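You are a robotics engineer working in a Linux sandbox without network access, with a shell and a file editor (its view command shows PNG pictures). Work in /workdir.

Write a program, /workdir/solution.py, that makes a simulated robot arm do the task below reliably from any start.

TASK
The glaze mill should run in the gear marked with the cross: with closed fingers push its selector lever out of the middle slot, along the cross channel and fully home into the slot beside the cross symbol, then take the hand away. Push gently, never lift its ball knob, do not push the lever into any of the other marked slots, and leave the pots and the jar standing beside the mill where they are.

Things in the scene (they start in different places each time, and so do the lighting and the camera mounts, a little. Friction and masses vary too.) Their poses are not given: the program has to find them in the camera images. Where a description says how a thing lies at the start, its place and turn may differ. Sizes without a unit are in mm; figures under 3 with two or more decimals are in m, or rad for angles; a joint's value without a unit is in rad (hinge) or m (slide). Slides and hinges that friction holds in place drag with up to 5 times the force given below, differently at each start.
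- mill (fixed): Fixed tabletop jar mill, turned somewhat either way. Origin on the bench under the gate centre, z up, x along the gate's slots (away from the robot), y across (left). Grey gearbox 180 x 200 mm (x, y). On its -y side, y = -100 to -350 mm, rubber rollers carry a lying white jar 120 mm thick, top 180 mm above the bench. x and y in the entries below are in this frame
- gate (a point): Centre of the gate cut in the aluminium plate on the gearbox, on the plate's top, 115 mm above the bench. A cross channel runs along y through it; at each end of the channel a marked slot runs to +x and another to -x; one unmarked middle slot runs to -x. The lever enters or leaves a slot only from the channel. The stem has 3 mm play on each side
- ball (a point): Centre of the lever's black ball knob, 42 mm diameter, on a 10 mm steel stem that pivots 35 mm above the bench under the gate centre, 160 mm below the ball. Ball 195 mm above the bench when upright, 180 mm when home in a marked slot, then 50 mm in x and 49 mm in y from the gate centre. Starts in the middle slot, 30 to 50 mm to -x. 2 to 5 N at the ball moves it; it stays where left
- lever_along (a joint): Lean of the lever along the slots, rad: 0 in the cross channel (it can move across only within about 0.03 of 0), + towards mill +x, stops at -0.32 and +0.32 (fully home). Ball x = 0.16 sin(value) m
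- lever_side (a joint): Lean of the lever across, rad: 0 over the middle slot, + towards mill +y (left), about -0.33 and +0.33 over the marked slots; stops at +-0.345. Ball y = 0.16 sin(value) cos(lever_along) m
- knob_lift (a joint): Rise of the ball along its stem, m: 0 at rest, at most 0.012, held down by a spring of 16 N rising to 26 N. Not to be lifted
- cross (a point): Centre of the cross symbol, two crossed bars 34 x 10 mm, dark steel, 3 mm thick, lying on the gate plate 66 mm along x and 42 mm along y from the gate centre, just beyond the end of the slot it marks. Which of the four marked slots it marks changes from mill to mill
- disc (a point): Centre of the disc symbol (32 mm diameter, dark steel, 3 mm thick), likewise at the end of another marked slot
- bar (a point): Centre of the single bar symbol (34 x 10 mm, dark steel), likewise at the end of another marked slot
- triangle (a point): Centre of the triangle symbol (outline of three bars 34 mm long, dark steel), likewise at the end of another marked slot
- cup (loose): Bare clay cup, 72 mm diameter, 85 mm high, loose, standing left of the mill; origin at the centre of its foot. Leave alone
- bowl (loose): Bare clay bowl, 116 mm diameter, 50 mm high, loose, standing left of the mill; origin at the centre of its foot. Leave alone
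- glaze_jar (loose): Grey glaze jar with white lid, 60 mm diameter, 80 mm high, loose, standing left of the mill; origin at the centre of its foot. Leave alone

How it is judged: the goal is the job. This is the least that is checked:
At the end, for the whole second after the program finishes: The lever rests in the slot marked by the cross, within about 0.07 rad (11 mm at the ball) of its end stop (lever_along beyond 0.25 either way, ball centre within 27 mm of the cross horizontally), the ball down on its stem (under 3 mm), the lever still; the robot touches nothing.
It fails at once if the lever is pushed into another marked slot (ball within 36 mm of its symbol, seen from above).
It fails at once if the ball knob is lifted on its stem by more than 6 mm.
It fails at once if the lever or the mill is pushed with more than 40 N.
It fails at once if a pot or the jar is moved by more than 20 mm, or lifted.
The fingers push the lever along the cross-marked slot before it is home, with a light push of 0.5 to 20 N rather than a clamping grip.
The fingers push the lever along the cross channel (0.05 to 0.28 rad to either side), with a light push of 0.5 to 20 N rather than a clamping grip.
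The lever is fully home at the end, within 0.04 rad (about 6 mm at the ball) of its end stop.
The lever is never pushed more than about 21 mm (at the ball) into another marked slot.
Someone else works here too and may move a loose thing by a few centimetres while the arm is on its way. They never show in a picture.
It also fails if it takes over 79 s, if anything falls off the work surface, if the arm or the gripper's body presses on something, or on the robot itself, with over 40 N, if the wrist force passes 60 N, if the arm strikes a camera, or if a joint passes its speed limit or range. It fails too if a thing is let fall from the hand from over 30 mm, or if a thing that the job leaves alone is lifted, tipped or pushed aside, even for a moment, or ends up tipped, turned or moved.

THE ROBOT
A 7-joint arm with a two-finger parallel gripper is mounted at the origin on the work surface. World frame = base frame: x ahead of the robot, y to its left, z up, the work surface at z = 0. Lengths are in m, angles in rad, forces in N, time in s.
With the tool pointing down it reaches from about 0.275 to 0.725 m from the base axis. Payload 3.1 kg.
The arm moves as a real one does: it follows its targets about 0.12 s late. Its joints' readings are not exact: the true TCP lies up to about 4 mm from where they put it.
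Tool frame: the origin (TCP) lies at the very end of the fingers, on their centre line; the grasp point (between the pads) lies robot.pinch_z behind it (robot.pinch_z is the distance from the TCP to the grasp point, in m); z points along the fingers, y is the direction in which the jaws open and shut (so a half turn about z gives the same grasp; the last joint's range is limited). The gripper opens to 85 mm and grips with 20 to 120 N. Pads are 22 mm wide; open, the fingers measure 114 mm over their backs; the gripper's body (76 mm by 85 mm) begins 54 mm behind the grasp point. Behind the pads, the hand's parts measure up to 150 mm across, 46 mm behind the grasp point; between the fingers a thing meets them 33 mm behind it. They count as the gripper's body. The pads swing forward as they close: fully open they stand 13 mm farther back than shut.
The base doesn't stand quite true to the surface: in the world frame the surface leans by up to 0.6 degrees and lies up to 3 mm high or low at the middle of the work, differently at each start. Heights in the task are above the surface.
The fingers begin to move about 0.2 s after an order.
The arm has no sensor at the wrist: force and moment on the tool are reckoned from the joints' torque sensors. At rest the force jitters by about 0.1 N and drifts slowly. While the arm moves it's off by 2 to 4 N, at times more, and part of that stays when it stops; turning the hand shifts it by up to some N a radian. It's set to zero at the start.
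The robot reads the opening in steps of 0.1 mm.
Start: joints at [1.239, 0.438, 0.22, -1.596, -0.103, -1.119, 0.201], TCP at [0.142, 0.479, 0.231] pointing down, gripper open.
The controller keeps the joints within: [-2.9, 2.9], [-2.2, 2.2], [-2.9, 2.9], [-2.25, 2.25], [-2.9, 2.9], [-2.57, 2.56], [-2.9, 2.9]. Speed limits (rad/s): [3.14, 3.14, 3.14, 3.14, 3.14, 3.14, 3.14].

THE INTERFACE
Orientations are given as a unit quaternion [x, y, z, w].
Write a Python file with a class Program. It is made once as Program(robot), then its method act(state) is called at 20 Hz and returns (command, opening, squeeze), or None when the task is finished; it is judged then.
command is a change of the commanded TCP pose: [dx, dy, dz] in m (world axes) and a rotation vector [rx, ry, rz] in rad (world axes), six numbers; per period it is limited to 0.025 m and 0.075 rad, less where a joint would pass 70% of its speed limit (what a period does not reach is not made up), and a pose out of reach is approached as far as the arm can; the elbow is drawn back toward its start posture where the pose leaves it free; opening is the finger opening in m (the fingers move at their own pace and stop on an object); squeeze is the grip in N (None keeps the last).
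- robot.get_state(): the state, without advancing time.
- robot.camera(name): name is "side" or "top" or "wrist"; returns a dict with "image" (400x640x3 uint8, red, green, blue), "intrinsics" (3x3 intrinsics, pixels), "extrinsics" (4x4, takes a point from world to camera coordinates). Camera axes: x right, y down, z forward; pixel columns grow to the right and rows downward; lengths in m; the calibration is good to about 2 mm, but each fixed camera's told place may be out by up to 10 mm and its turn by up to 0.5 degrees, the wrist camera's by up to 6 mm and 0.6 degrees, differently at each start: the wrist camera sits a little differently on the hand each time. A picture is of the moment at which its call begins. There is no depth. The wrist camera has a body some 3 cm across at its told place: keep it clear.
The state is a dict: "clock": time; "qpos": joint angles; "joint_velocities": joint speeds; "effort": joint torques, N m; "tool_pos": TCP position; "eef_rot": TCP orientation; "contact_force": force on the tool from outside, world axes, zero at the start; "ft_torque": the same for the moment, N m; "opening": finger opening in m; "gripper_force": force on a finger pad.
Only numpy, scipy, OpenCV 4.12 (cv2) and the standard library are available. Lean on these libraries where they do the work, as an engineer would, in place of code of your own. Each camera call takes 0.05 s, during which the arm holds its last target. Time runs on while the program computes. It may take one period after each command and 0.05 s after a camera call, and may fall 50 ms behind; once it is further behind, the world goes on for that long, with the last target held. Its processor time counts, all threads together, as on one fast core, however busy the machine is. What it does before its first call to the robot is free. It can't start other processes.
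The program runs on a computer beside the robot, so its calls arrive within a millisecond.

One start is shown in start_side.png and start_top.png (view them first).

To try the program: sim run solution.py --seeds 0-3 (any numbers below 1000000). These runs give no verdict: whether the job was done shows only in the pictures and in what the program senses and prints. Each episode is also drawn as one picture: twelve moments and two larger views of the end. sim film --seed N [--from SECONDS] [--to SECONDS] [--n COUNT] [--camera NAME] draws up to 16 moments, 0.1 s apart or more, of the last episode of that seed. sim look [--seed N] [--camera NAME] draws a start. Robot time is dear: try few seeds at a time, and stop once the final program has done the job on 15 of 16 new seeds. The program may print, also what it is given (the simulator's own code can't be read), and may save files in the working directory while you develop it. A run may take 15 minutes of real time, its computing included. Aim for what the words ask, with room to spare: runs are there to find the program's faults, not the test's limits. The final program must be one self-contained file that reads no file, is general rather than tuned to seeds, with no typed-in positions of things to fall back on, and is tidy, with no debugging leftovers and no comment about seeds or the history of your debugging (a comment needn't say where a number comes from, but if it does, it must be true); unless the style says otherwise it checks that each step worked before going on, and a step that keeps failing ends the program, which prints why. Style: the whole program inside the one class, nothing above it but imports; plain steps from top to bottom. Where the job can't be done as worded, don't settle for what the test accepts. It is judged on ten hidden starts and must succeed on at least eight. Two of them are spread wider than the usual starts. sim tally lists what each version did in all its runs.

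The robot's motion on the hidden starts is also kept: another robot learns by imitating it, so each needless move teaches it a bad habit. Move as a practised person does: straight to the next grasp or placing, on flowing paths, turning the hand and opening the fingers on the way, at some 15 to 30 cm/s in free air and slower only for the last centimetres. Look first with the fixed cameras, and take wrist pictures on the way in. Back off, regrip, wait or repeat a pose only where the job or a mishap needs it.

View /workdir/start_side.png

View /workdir/start_top.png

```bash
cd /workdir; ls -la; sim --help; sim run --help; sim look --help; nproc; python3 -V
```

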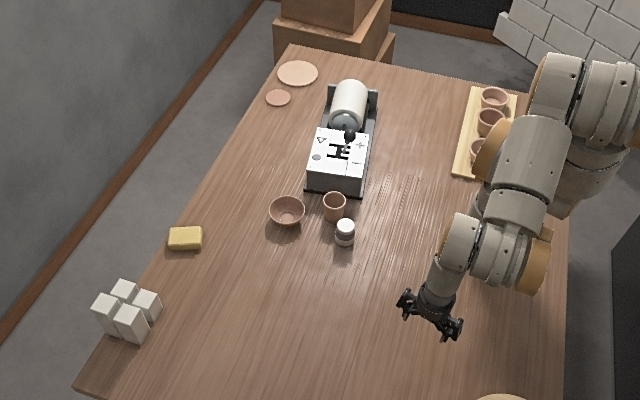

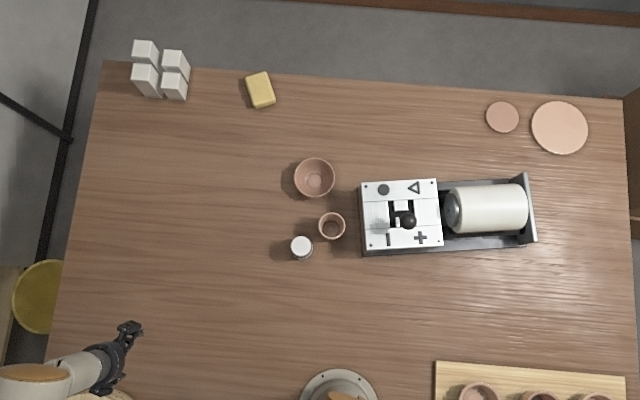

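```text
total 672
drwxr-xr-x  3 agent agent   4096 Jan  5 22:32 .
drwxr-xr-x 23 root  root    4096 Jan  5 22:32 ..
drwxr-xr-x  2 agent agent   4096 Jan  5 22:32 pics
-rw-r--r--  1 agent agent 353069 Jan  1  1970 start_side.png
-rw-r--r--  1 agent agent 316130 Jan  1  1970 start_top.png
usage: sim [-h] {run,look,film,tally} ...

positional arguments:
  {run,look,film,tally}

options:
  -h, --help            show this help message and exit
usage: sim run [-h] [--seeds SEEDS] [--film] program

positional arguments:
  program

options:
  -h, --help     show this help message and exit
  --seeds SEEDS
  --film
usage: sim look [-h] [--seed SEED] [--camera CAMERA]

options:
  -h, --help       show this help message and exit
  --seed SEED
  --camera CAMERA
4
Python 3.13.15
```

```bash
cd /workdir; for s in 1 2 3 4 5 6; do sim look --seed $s --camera top; done; sim look --seed 1 --camera wrist; sim look --seed 1; ls pics
cat > probe.py <<'E'
import numpy as np, cv2, pickle, time
class Program:
    def __init__(s, robot):
        s.r=robot
        np.set_printoptions(precision=4,suppress=True)
        st=robot.get_state(); print(st, robot.pinch_z, [a for a in dir(robot) if a[0]!='_'])
        d={n:robot.camera(n) for n in ('top','side','wrist')}
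        for n in d: print(n,d[n]['intrinsics'],np.linalg.inv(d[n]['extrinsics']))
        pickle.dump((st,d),open('data/p_%d.pkl'%(time.time()*1000),'wb'))
    def act(s,st): return None
E
mkdir -p data; sim run probe.py --seeds 0; ls data
```

```text
picture: /workdir/pics/look_1.png
picture: /workdir/pics/look_2.png
picture: /workdir/pics/look_3.png
picture: /workdir/pics/look_4.png
picture: /workdir/pics/look_5.png
picture: /workdir/pics/look_6.png
picture: /workdir/pics/look_7.png
picture: /workdir/pics/look_8.png
look_1.png
look_2.png
look_3.png
look_4.png
look_5.png
look_6.png
look_7.png
look_8.png
seed 0: ran (1.45 s)
  peaks (forces smoothed over 0.04 s; joint_speed as a share of its limit): {'wrist_N': 0.22, 'joint_speed': 0.0}
  printed:
    {'clock': 0.0, 'qpos': array([ 1.2394,  0.438 ,  0.2206, -1.5958, -0.1017, -1.1194,  0.2013]), 'joint_velocities': array([-0.0041, -0.0009, -0.0034,  0.0007, -0.0009,  0.0011,  0.0003]), 'effort': array([  0.0051, -87.937 ,  -3.3302,  30.3177,  -1.8725,  -0.0139,
             0.0092]), 'tool_pos': array([0.1411, 0.4796, 0.2311]), 'eef_rot': array([ 0.8011,  0.5985, -0.0006, -0.0004]), 'contact_force': array([0., 0., 0.]), 'ft_torque': array([-0.0023, -0.0015, -0.0035]), 'gripper_force': 0.0, 'opening': 0.08542799999999999} 0.0187 ['Unreachable', 'camera', 'get_state', 'pinch_z']
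    top [[444.6337   0.     316.2245]
     [  0.     444.6337 196.7988]
     [  0.       0.       1.    ]] [[-0.0101 -0.9808  0.1948  0.3105]
     [-0.9999  0.0107  0.0021  0.0807]
     [-0.0042 -0.1948 -0.9808  1.2557]
     [ 0.      0.      0.      1.    ]]
    side [[529.7356   0.     316.4295]
     [  0.     529.7356 197.6995]
     [  0.       0.       1.    ]] [[-0.9499 -0.2477  0.1904  0.2283]
     [-0.3121  0.7245 -0.6146  1.0549]
     [ 0.0143 -0.6433 -0.7655  1.3307]
     [ 0.      0.      0.      1.    ]]
    wrist [[300.5501   0.     319.1965]
     [  0.     300.5501 203.8496]
     [  0.       0.       1.    ]] [[ 0.9589 -0.2703 -0.0863  0.155 ]
     [-0.2838 -0.9143 -0.2891  0.5564]
     [-0.0007  0.3017 -0.9534  0.3754]
     [ 0.      0.      0.      1.    ]]
1 run
p_1799188380697.pkl
```

```bash
cd /workdir; python3 -c "
import cv2,numpy as np
I=[cv2.imread(f'pics/look_{i}.png') for i in range(1,9)]
print([i.shape for i in I])
cv2.imwrite('m.png',np.vstack([np.hstack(I[i:i+2]) for i in (0,2,4)]))"
```

View /workdir/m.png

View /workdir/pics/look_7.png

```text
[(400, 640, 3), (400, 640, 3), (400, 640, 3), (400, 640, 3), (400, 640, 3), (400, 640, 3), (400, 640, 3), (400, 640, 3)]
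```

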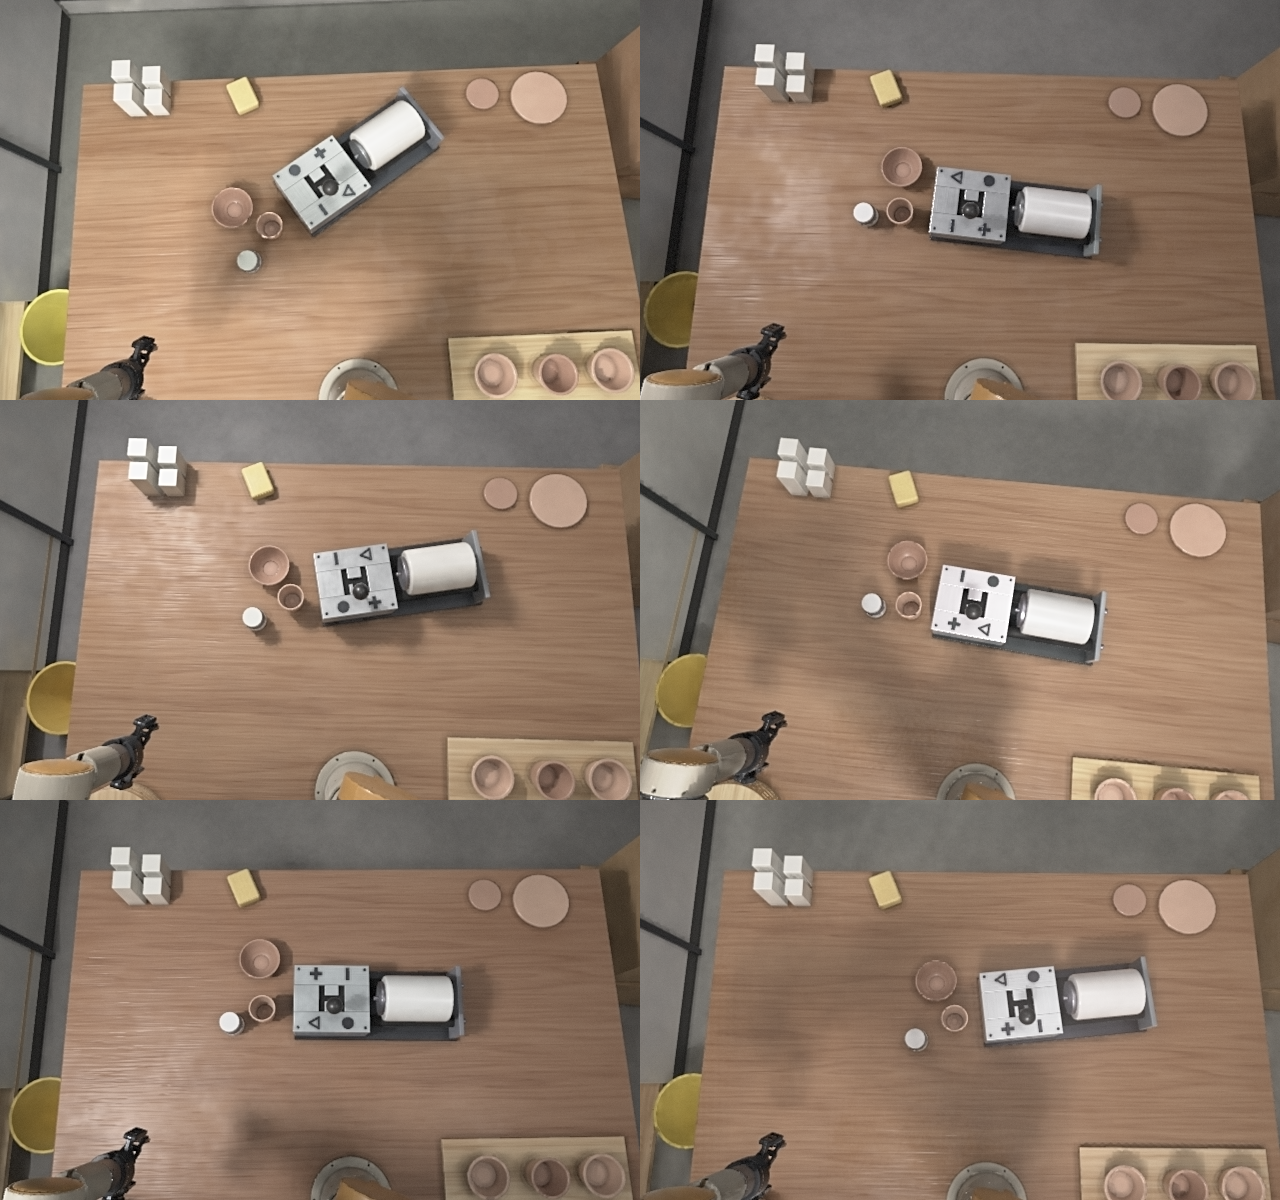

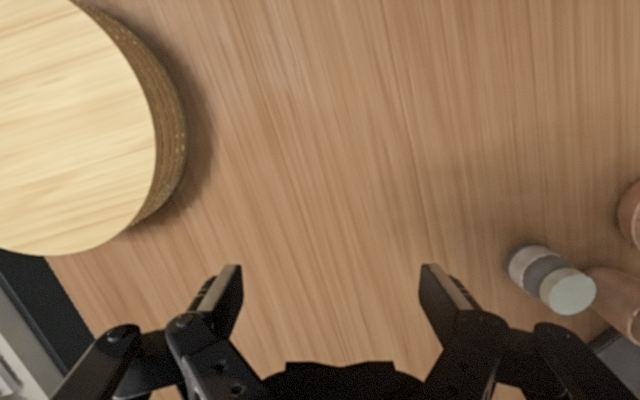

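```bash
cd /workdir; cat > u.py <<'E'
import numpy as np, cv2, pickle, glob
def rect(c,x,y,yaw,z,half,res):
    n=int(2*half/res); cs,sn=np.cos(yaw),np.sin(yaw)
    # rows: -x, cols: -y
    ex=np.array([cs,sn,0,0]); ey=np.array([-sn,cs,0,0]); o=np.array([x,y,z,1])+half*ex+half*ey
    H=c['intrinsics']@c['extrinsics'][:3]@np.c_[-ey*res,-ex*res,o]
    return cv2.warpPerspective(c['image'][...,::-1],H,(n,n),flags=cv2.INTER_CUBIC|cv2.WARP_INVERSE_MAP)
E
python3 -c "
from u import *
st,d=pickle.load(open(glob.glob('data/p_*')[0],'rb'))
cv2.imwrite('m.png',np.hstack([rect(d[n],.49,-.14,0,.115,.16,.0005) for n in ('top','side')]))"
```

View /workdir/m.png

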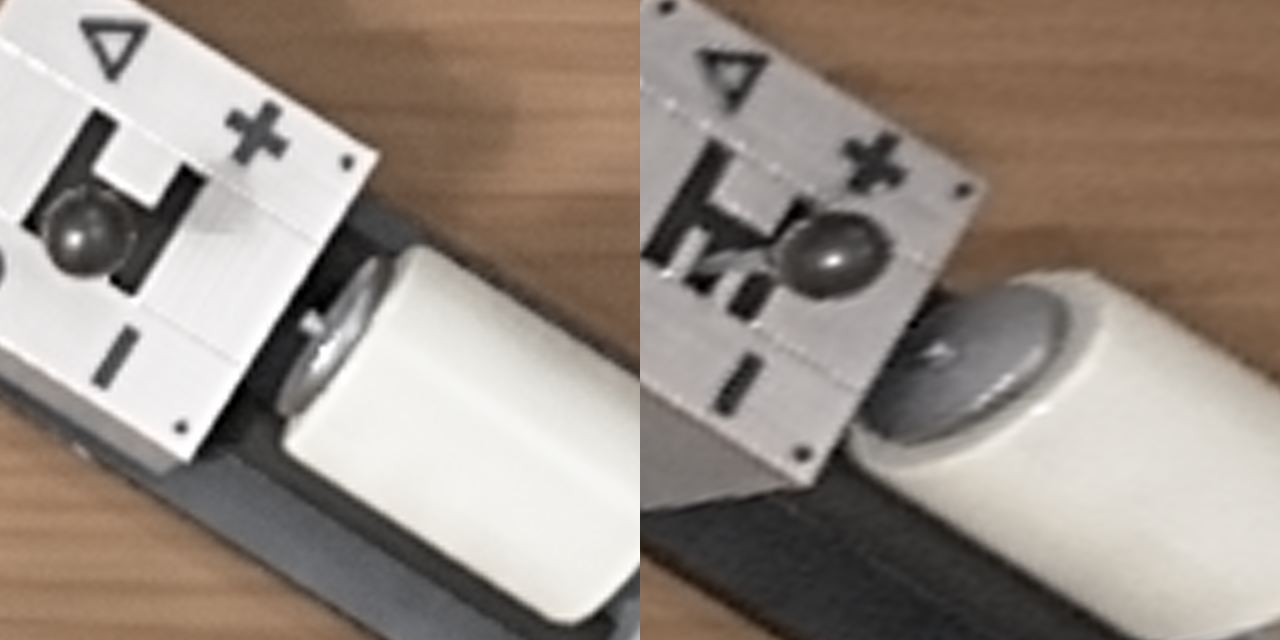

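```bash
cd /workdir; cat > probe.py <<'E'
import numpy as np, cv2, pickle, time
from scipy.spatial.transform import Rotation as R
class Program:
    def __init__(s, robot):
        s.r=robot; s.g=s.run(); s.log=[]; s.pics=[]
    def act(s,st):
        s.st=st; s.log.append((st,getattr(s,'p',st['tool_pos']).copy())); return next(s.g,None)
    def pic(s):
        st=s.r.get_state(); s.pics.append((st,s.r.camera('wrist')))
    def mv(s,p,q,T,pics=()):
        p0,q0=s.p.copy(),s.q; rv=(q*q0.inv()).as_rotvec(); n=int(T*20)
        for i in range(1,n+1):
            u=i/n; u=u*u*(3-2*u); pn=p0+(p-p0)*u; qn=R.from_rotvec(rv*u)*q0
            c=np.r_[pn-s.p,(qn*s.q.inv()).as_rotvec()]; s.p,s.q=pn,qn
            if i in pics: s.pic()
            yield c,0.,20
    def run(s):
        s.p=s.st['tool_pos'].copy(); s.q=R.from_quat(s.st['eef_rot']); s.pic()
        M=R.from_euler('z',-32,degrees=True); o=np.array([.55,-.0365,0]); q=M*R.from_euler('x',np.pi)
        W=lambda *a:o+M.apply(a)
        yield from s.mv(W(-.1,0,.25),q,3,(30,40,45,50,55))
        yield from s.mv(W(-.1,0,.25),q,.5,(10,))
        yield from s.mv(W(-.1,0,.18),q,1,(10,))
        yield from s.mv(W(-.1,0,.18),q,.5,(10,))
        yield from s.mv(W(-.045,0,.18),q,2.5)
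        yield from s.mv(W(-.045,0,.18),q,.5,(10,))
        f0=s.st['contact_force']
        for i in range(50):
            yield from s.mv(s.p+M.apply([.0005,0,0]),q,.05)
            if np.linalg.norm(s.st['contact_force']-f0)>10: break
        yield from s.mv(s.p,q,.5,(10,))
        yield from s.mv(W(-.055,0,.18),q,.5,(10,))
        yield from s.mv(W(-.045,.05,.18),q,.6,(10,))
        yield from s.mv(W(0,.05,.18),q,.6)
        yield from s.mv(s.p,q,.5,(10,))
        pickle.dump((s.log,s.pics),open('data/w0.pkl','wb'))
E
sim run probe.py --seeds 0; python3 -c "
from u import *
from scipy.spatial.transform import Rotation as R
np.set_printoptions(precision=1,suppress=True,linewidth=150)
log,p=pickle.load(open('data/w0.pkl','rb'))
I=[c['image'][...,::-1] for s,c in p[2:]];print(len(I))
cv2.imwrite('m.png',np.vstack([np.hstack(I[i:i+3]) for i in (0,3,6,9)]))
M=R.from_euler('z',32,degrees=True); o=np.array([.55,-.0365,0])
for s,c in p:
  T=np.linalg.inv(c['extrinsics']); q=R.from_quat(s['eef_rot']).inv(); print(s['clock'],q.apply(T[:3,3]-s['tool_pos'])*1e3,(q*R.from_matrix(T[:3,:3])).as_euler('xyz',degrees=True),s['opening'])
for s,c in log[::2]: print('%.2f'%s['clock'],M.apply(c-o)*1e3,M.apply(s['tool_pos']-o)*1e3,M.apply(s['contact_force']))
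print(s['qpos'])
"; python3 -c "import matplotlib"
```

View /workdir/m.png

```text
seed 0: ran (14.45 s)
  peaks (forces smoothed over 0.04 s; joint_speed as a share of its limit): {'wrist_N': 32.25, 'joint_speed': 0.19}
seed 0 drawn, picture: /workdir/pics/film_2_0.png
1 run
12
0.0 [  77.5   -8.7 -144.3] [-17.5   0.   90. ] 0.08542799999999999
1.5 [  77.5   -8.7 -144.3] [-17.5   0.   90. ] 0.0
2.05 [  77.5   -8.7 -144.3] [-17.5   0.   90. ] 0.0
2.35 [  77.5   -8.7 -144.3] [-17.5   0.   90. ] 0.0
2.65 [  77.5   -8.7 -144.3] [-17.5   0.   90. ] 0.0
2.95 [  77.5   -8.7 -144.3] [-17.5   0.   90. ] 0.0
3.75 [  77.5   -8.7 -144.4] [-17.5   0.   90. ] 0.0
4.3 [  77.5   -8.7 -144.3] [-17.5   0.   90. ] 0.0
5.35 [  77.5   -8.7 -144.4] [-17.5   0.   90. ] 0.0
8.4 [  77.5   -8.7 -144.3] [-17.5   0.   90. ] 0.0
10.7 [  77.5   -8.7 -144.3] [-17.5   0.   90. ] 0.0
11.25 [  77.5   -8.7 -144.3] [-17.5   0.   90. ] 0.0
11.8 [  77.5   -8.7 -144.4] [-17.5   0.   90. ] 0.0
13.05 [  77.5   -8.7 -144.3] [-17.5   0.   90. ] 0.0
0.00 [-620.3  220.9  231.1] [-620.3  220.9  231.1] [0. 0. 0.]
0.15 [-618.6  220.2  231.2] [-620.3  221.   231.2] [ 0.2 -0.  -0.2]
0.25 [-613.6  218.1  231.3] [-620.   221.1  231.9] [-0.4 -0.5 -0.7]
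0.35 [-605.7  214.8  231.6] [-616.2  220.5  233.2] [-0.9 -0.6  0.3]
0.45 [-595.   210.2  232. ] [-607.5  216.1  232.7] [-0.6 -0.4 -0.8]
0.55 [-581.7  204.6  232.5] [-596.1  211.3  232.7] [-0.5  0.2 -0.6]
0.65 [-566.2  198.   233.1] [-582.7  205.8  233.1] [0.1 0.9 0.5]
0.75 [-548.5  190.5  233.7] [-567.   199.3  233.7] [ 0.2  1.4 -0.7]
0.85 [-529.   182.2  234.4] [-549.5  191.8  234.2] [1.5 1.  0.2]
0.95 [-507.9  173.2  235.2] [-530.1  183.6  234.9] [ 1.5  0.4 -0.2]
1.05 [-485.4  163.7  236. ] [-509.2  174.8  235.7] [ 1.8  0.9 -0.9]
1.15 [-461.7  153.6  236.9] [-486.8  165.3  236.4] [ 2.8  0.6 -0.8]
1.25 [-437.1  143.2  237.8] [-463.3  155.3  237.3] [ 3.4 -0.1  0.3]
1.35 [-411.9  132.4  238.7] [-438.9  144.9  238.2] [ 3.8 -0.2 -0.5]
1.45 [-386.1  121.5  239.6] [-413.8  134.2  239.2] [ 4.5  0.3 -0.6]
1.60 [-360.1  110.5  240.6] [-376.8  118.1  240.6] [ 7.9 -0.3 -1. ]
1.70 [-334.2   99.4  241.5] [-361.4  111.6  241.1] [ 3.5  0.1 -0.4]
1.80 [-308.4   88.5  242.4] [-337.3  100.   242.2] [ 6.2 -1.5 -0.9]
1.90 [-283.1   77.8  243.3] [-310.9   90.1  244.1] [ 7.2 -1.1 -0.5]
2.00 [-258.5   67.3  244.2] [-285.6   79.3  245. ] [ 6.3 -1.4 -1.5]
2.15 [-234.9   57.3  245.1] [-250.3   63.8  246. ] [ 9.8 -2.8 -1. ]
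2.25 [-212.4   47.7  245.9] [-236.1   58.1  246.6] [ 6.  -2.1 -0. ]
2.35 [-191.3   38.8  246.7] [-215.    49.1  247.5] [ 8.7 -3.2 -1.6]
2.50 [-171.8   30.5  247.4] [-189.1   37.5  248.1] [ 7.8 -3.5 -1.6]
2.60 [-154.1   23.   248. ] [-173.4   30.4  248.9] [ 8.5 -4.2 -1.2]
2.75 [-138.5   16.4  248.6] [-147.2   18.   250. ] [10.9 -6.3 -0.2]
2.85 [-125.3   10.7  249.1] [-138.5   15.   250.2] [ 8.3 -4.8 -0.5]
2.95 [-114.6    6.2  249.5] [-126.3   10.2  250.5] [ 9.2 -4.4  0.5]
3.10 [-106.6    2.8  249.8] [-114.     5.2  250.4] [ 9.3 -4.7 -1. ]
3.20 [-101.7    0.7  249.9] [-107.8    3.5  250.3] [ 9.2 -6.  -0.7]
3.30 [-100.   -0.  250.] [-102.     1.5  250.2] [ 8.9 -5.8 -0.4]
3.40 [-100.   -0.  250.] [-99.6   0.4 249.9] [ 8.3 -6.6  0.1]
3.50 [-100.   -0.  250.] [-98.6   1.2 249. ] [ 7.6 -6.1  0. ]
3.60 [-100.   -0.  250.] [-98.5   1.6 248.9] [ 7.8 -6.1 -0.5]
3.70 [-100.   -0.  250.] [-99.2   0.7 249.4] [ 8.1 -6.  -0.8]
3.85 [-100.   -0.  250.] [-99.6   0.2 250.1] [ 8.5 -6.2 -0.7]
3.95 [-100.   -0.  248.] [-99.8  -0.1 250.1] [ 8.5 -6.1 -0.6]
4.05 [-100.    -0.   242.7] [-99.5   0.1 248.5] [ 8.2 -5.5 -0.1]
4.15 [-100.    -0.   234.9] [-99.3   0.4 244.2] [ 8.6 -5.2  0.2]
4.25 [-100.    -0.   225.4] [-98.6   0.8 238.8] [10.1 -5.4  1.2]
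4.40 [-100.   -0.  215.] [-99.6   0.2 223.9] [ 8.7 -6.6 -1.8]
4.50 [-100.    -0.   204.6] [-98.8   0.6 216.8] [ 9.9 -6.1  1.2]
4.60 [-100.    -0.   195.1] [-98.8   0.6 206.7] [ 9.2 -6.   0.2]
4.70 [-100.    -0.   187.3] [-99.5   0.2 196.4] [ 8.7 -5.7  0.3]
4.80 [-100.   -0.  182.] [-99.5   0.1 188.3] [ 8.8 -6.  -0.7]
4.90 [-100.   -0.  180.] [-99.4   0.1 182.8] [ 9.  -6.  -0.8]
5.00 [-100.   -0.  180.] [-99.4   0.1 180.4] [ 8.6 -6.2 -1. ]
5.10 [-100.   -0.  180.] [-99.3   0.1 179.4] [ 8.9 -6.3 -0.4]
5.20 [-100.   -0.  180.] [-99.6  -0.  178.5] [ 8.8 -6.7 -0.1]
5.30 [-100.   -0.  180.] [-99.9  -0.3 177.9] [ 9.  -6.4 -0.5]
5.45 [-100.   -0.  180.] [-99.4   0.1 179.3] [ 9.1 -6.6 -0.1]
5.55 [-99.7   0.  180. ] [-99.2   0.2 179.8] [ 9.2 -6.5 -0.3]
5.65 [-99.  -0. 180.] [-99.    0.3 180. ] [ 8.9 -6.6 -0.6]
5.75 [-97.8  -0.  180. ] [-98.2   0.5 180.1] [ 9.3 -6.4 -0.4]
5.85 [-96.2   0.  180. ] [-97.1   0.3 179.9] [ 8.9 -5.9 -0.8]
5.95 [-94.3  -0.  180. ] [-95.9   0.  179.7] [ 9.4 -6.1 -0.8]
6.05 [-92.  -0. 180.] [-94.3  -0.3 179.6] [ 8.5 -6.  -0.9]
6.15 [-89.5  -0.  180. ] [-91.4   0.3 181.1] [ 8.9 -5.3 -1.1]
6.25 [-86.7  -0.  180. ] [-88.2   0.8 182.3] [ 9.2 -5.8 -0.9]
6.35 [-83.7   0.  180. ] [-85.7   0.7 181.8] [ 9.  -5.2 -0.7]
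6.45 [-80.6  -0.  180. ] [-83.1   0.4 180.9] [ 8.9 -5.5 -0.4]
6.55 [-77.4  -0.  180. ] [-80.1   0.4 180.5] [ 8.7 -6.  -0.3]
6.65 [-74.1   0.  180. ] [-76.9   0.3 180.3] [ 8.6 -5.7 -0.4]
6.75 [-70.9   0.  180. ] [-74.4   0.2 180.2] [ 3.5 -5.2  4.5]
6.85 [-67.6   0.  180. ] [-72.3   0.2 180.2] [-2.5 -5.5  9.8]
6.95 [-64.4   0.  180. ] [-69.2   0.2 180.2] [-1.9 -6.1 10.3]
7.05 [-61.3   0.  180. ] [-65.9   0.2 180.2] [-1.1 -6.6  9.1]
7.15 [-58.3  -0.  180. ] [-62.7   0.1 180.2] [-1.  -6.4  9.4]
7.25 [-55.5   0.  180. ] [-59.6   0.1 180.2] [ 0.2 -5.8  7.8]
7.35 [-53.  -0. 180.] [-56.7   0.  180.1] [ 0.8 -6.4  8. ]
7.45 [-50.7   0.  180. ] [-54.1   0.  180.1] [ 1.7 -6.8  7.2]
7.55 [-48.8   0.  180. ] [-51.8   0.  180.1] [ 1.5 -5.6  7.6]
7.65 [-47.2   0.  180. ] [-49.7  -0.  180.1] [ 2.  -5.5  7.3]
7.75 [-46.   0. 180.] [-48.   -0.  180.1] [ 1.9 -5.2  6.8]
7.85 [-45.3   0.  180. ] [-46.8  -0.  180.1] [ 2.  -5.2  7.4]
7.95 [-45.   0. 180.] [-45.8  -0.  180.2] [ 2.  -5.3  7.6]
8.05 [-45.   0. 180.] [-45.4   0.  180.1] [ 2.  -5.2  7.8]
8.15 [-45.   0. 180.] [-45.1   0.2 180. ] [ 2.  -5.5  7.9]
8.25 [-45.   0. 180.] [-44.8   0.3 179.9] [ 1.9 -6.4  7.9]
8.35 [-45.   0. 180.] [-44.5   0.5 179.9] [ 1.8 -6.8  8.8]
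8.50 [-45.   0. 180.] [-44.    0.6 179.8] [ 2.  -6.9  8.6]
8.60 [-44.  -0. 180.] [-43.8   0.7 179.8] [ 2.  -7.3  8.3]
8.70 [-43.  -0. 180.] [-43.4   0.6 179.7] [ 1.8 -7.   8.5]
8.80 [-42.  -0. 180.] [-43.1   0.2 179.6] [ 2.1 -6.2  8.5]
8.90 [-41.  -0. 180.] [-42.8  -0.1 179.6] [ 1.7 -5.8  8.2]
9.00 [-40.  -0. 180.] [-41.8  -0.  179.9] [ 2.2 -6.5  5.6]
9.10 [-39.  -0. 180.] [-40.8  -0.1 179.9] [ 1.7 -6.9  6.4]
9.20 [-38.  -0. 180.] [-39.6  -0.  180. ] [ 1.9 -6.8  7.9]
9.30 [-37.  -0. 180.] [-38.5  -0.  180.2] [ 2.  -6.7  8.3]
9.40 [-36.  -0. 180.] [-37.5  -0.  180.1] [ 2.  -6.5  8.1]
9.50 [-35.  -0. 180.] [-36.5  -0.  180.1] [ 2.1 -6.6  7.4]
9.60 [-34.  -0. 180.] [-35.5  -0.  180.1] [ 2.1 -7.   7.8]
9.70 [-33.  -0. 180.] [-34.5  -0.  180.1] [ 2.5 -7.4  7.5]
9.80 [-32.  -0. 180.] [-33.5  -0.  180.1] [ 2.8 -7.2  7.2]
9.90 [-31.  -0. 180.] [-32.5  -0.1 180.1] [ 2.6 -7.3  8.2]
10.00 [-30.  -0. 180.] [-31.7  -0.1 180. ] [ 1.3 -7.7  9.3]
10.10 [-29.  -0. 180.] [-31.5  -0.1 180. ] [-2.2 -7.3 12.4]
10.20 [-28.  -0. 180.] [-31.4  -0.1 180. ] [-5.5 -7.3 14.9]
10.30 [-27.5  -0.  180. ] [-31.3  -0.1 179.9] [-8.7 -7.3 17.9]
10.40 [-27.5  -0.  180. ] [-31.2  -0.1 179.9] [-10.7  -7.3  19.7]
10.50 [-27.5  -0.  180. ] [-31.2  -0.1 179.9] [-11.5  -7.4  20.5]
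10.60 [-27.5  -0.  180. ] [-31.2  -0.1 179.9] [-12.   -7.6  21.1]
10.70 [-27.5  -0.  180. ] [-31.1  -0.  179.9] [-12.7  -7.9  21.9]
10.85 [-28.3  -0.  180. ] [-31.1   0.  179.9] [-13.7  -8.3  23. ]
10.95 [-33.4  -0.  180. ] [-31.1   0.  179.8] [-13.   -8.1  23.4]
11.05 [-41.3  -0.  180. ] [-32.1  -1.1 178. ] [ 5.9 -5.9  4.7]
11.15 [-49.1  -0.  180. ] [-37.1  -1.7 177.4] [ 9.7 -6.1 -1. ]
11.25 [-54.2   0.  180. ] [-45.2  -2.1 178.4] [ 9.  -6.9 -0.9]
11.40 [-54.8   1.  180. ] [-52.6  -0.3 180.2] [ 8.7 -6.3 -0.7]
11.50 [-53.4   7.8 180. ] [-53.3   0.8 180.3] [ 9.4 -6.2 -1.1]
11.60 [-51.2  18.8 180. ] [-52.4   5.2 181.5] [ 8.8 -7.6  0.3]
11.70 [-48.8  31.2 180. ] [-49.9  17.4 182.3] [ 9.6 -6.3 -0.3]
11.80 [-46.6  42.2 180. ] [-47.9  30.7 181.1] [ 9.9 -5.2 -0.8]
11.95 [-45.2  49.  180. ] [-46.1  43.9 179.7] [10.1 -5.3 -0.9]
12.05 [-44.1  50.  180. ] [-44.9  48.  179.9] [ 9.5 -6.3 -1.3]
12.15 [-38.  50. 180.] [-43.6  50.6 180.2] [ 9.6 -6.2 -0.6]
12.25 [-28.1  50.  180. ] [-40.1  53.1 180.5] [ 7.1 -5.1 -0.2]
12.35 [-16.9  50.  180. ] [-30.2  53.  180.5] [ 7.6 -5.5  0.5]
12.45 [ -7.  50. 180.] [-18.3  51.7 180.1] [ 8.9 -5.8 -0.8]
12.55 [ -0.9  50.  180. ] [ -8.1  51.3 179.6] [ 9.5 -5.3 -0.1]
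12.65 [  0.  50. 180.] [ -1.3  50.8 179.4] [ 9.5 -5.4 -0.6]
12.75 [  0.  50. 180.] [  0.4  50.4 179.6] [ 8.9 -5.4 -0.4]
12.85 [  0.  50. 180.] [  0.3  50.6 179.6] [ 9.  -5.1 -0.5]
12.95 [  0.  50. 180.] [  0.4  50.7 179.7] [ 9.3 -5.6 -0.4]
13.05 [  0.  50. 180.] [  0.5  50.6 179.6] [ 9.5 -5.5 -0.4]
[-0.1  0.6  0.3 -1.4 -0.2 -1.1  0.8]
Traceback (most recent call last):
  File "<string>", line 1, in <module>
    import matplotlib
ModuleNotFoundError: No module named 'matplotlib'
```

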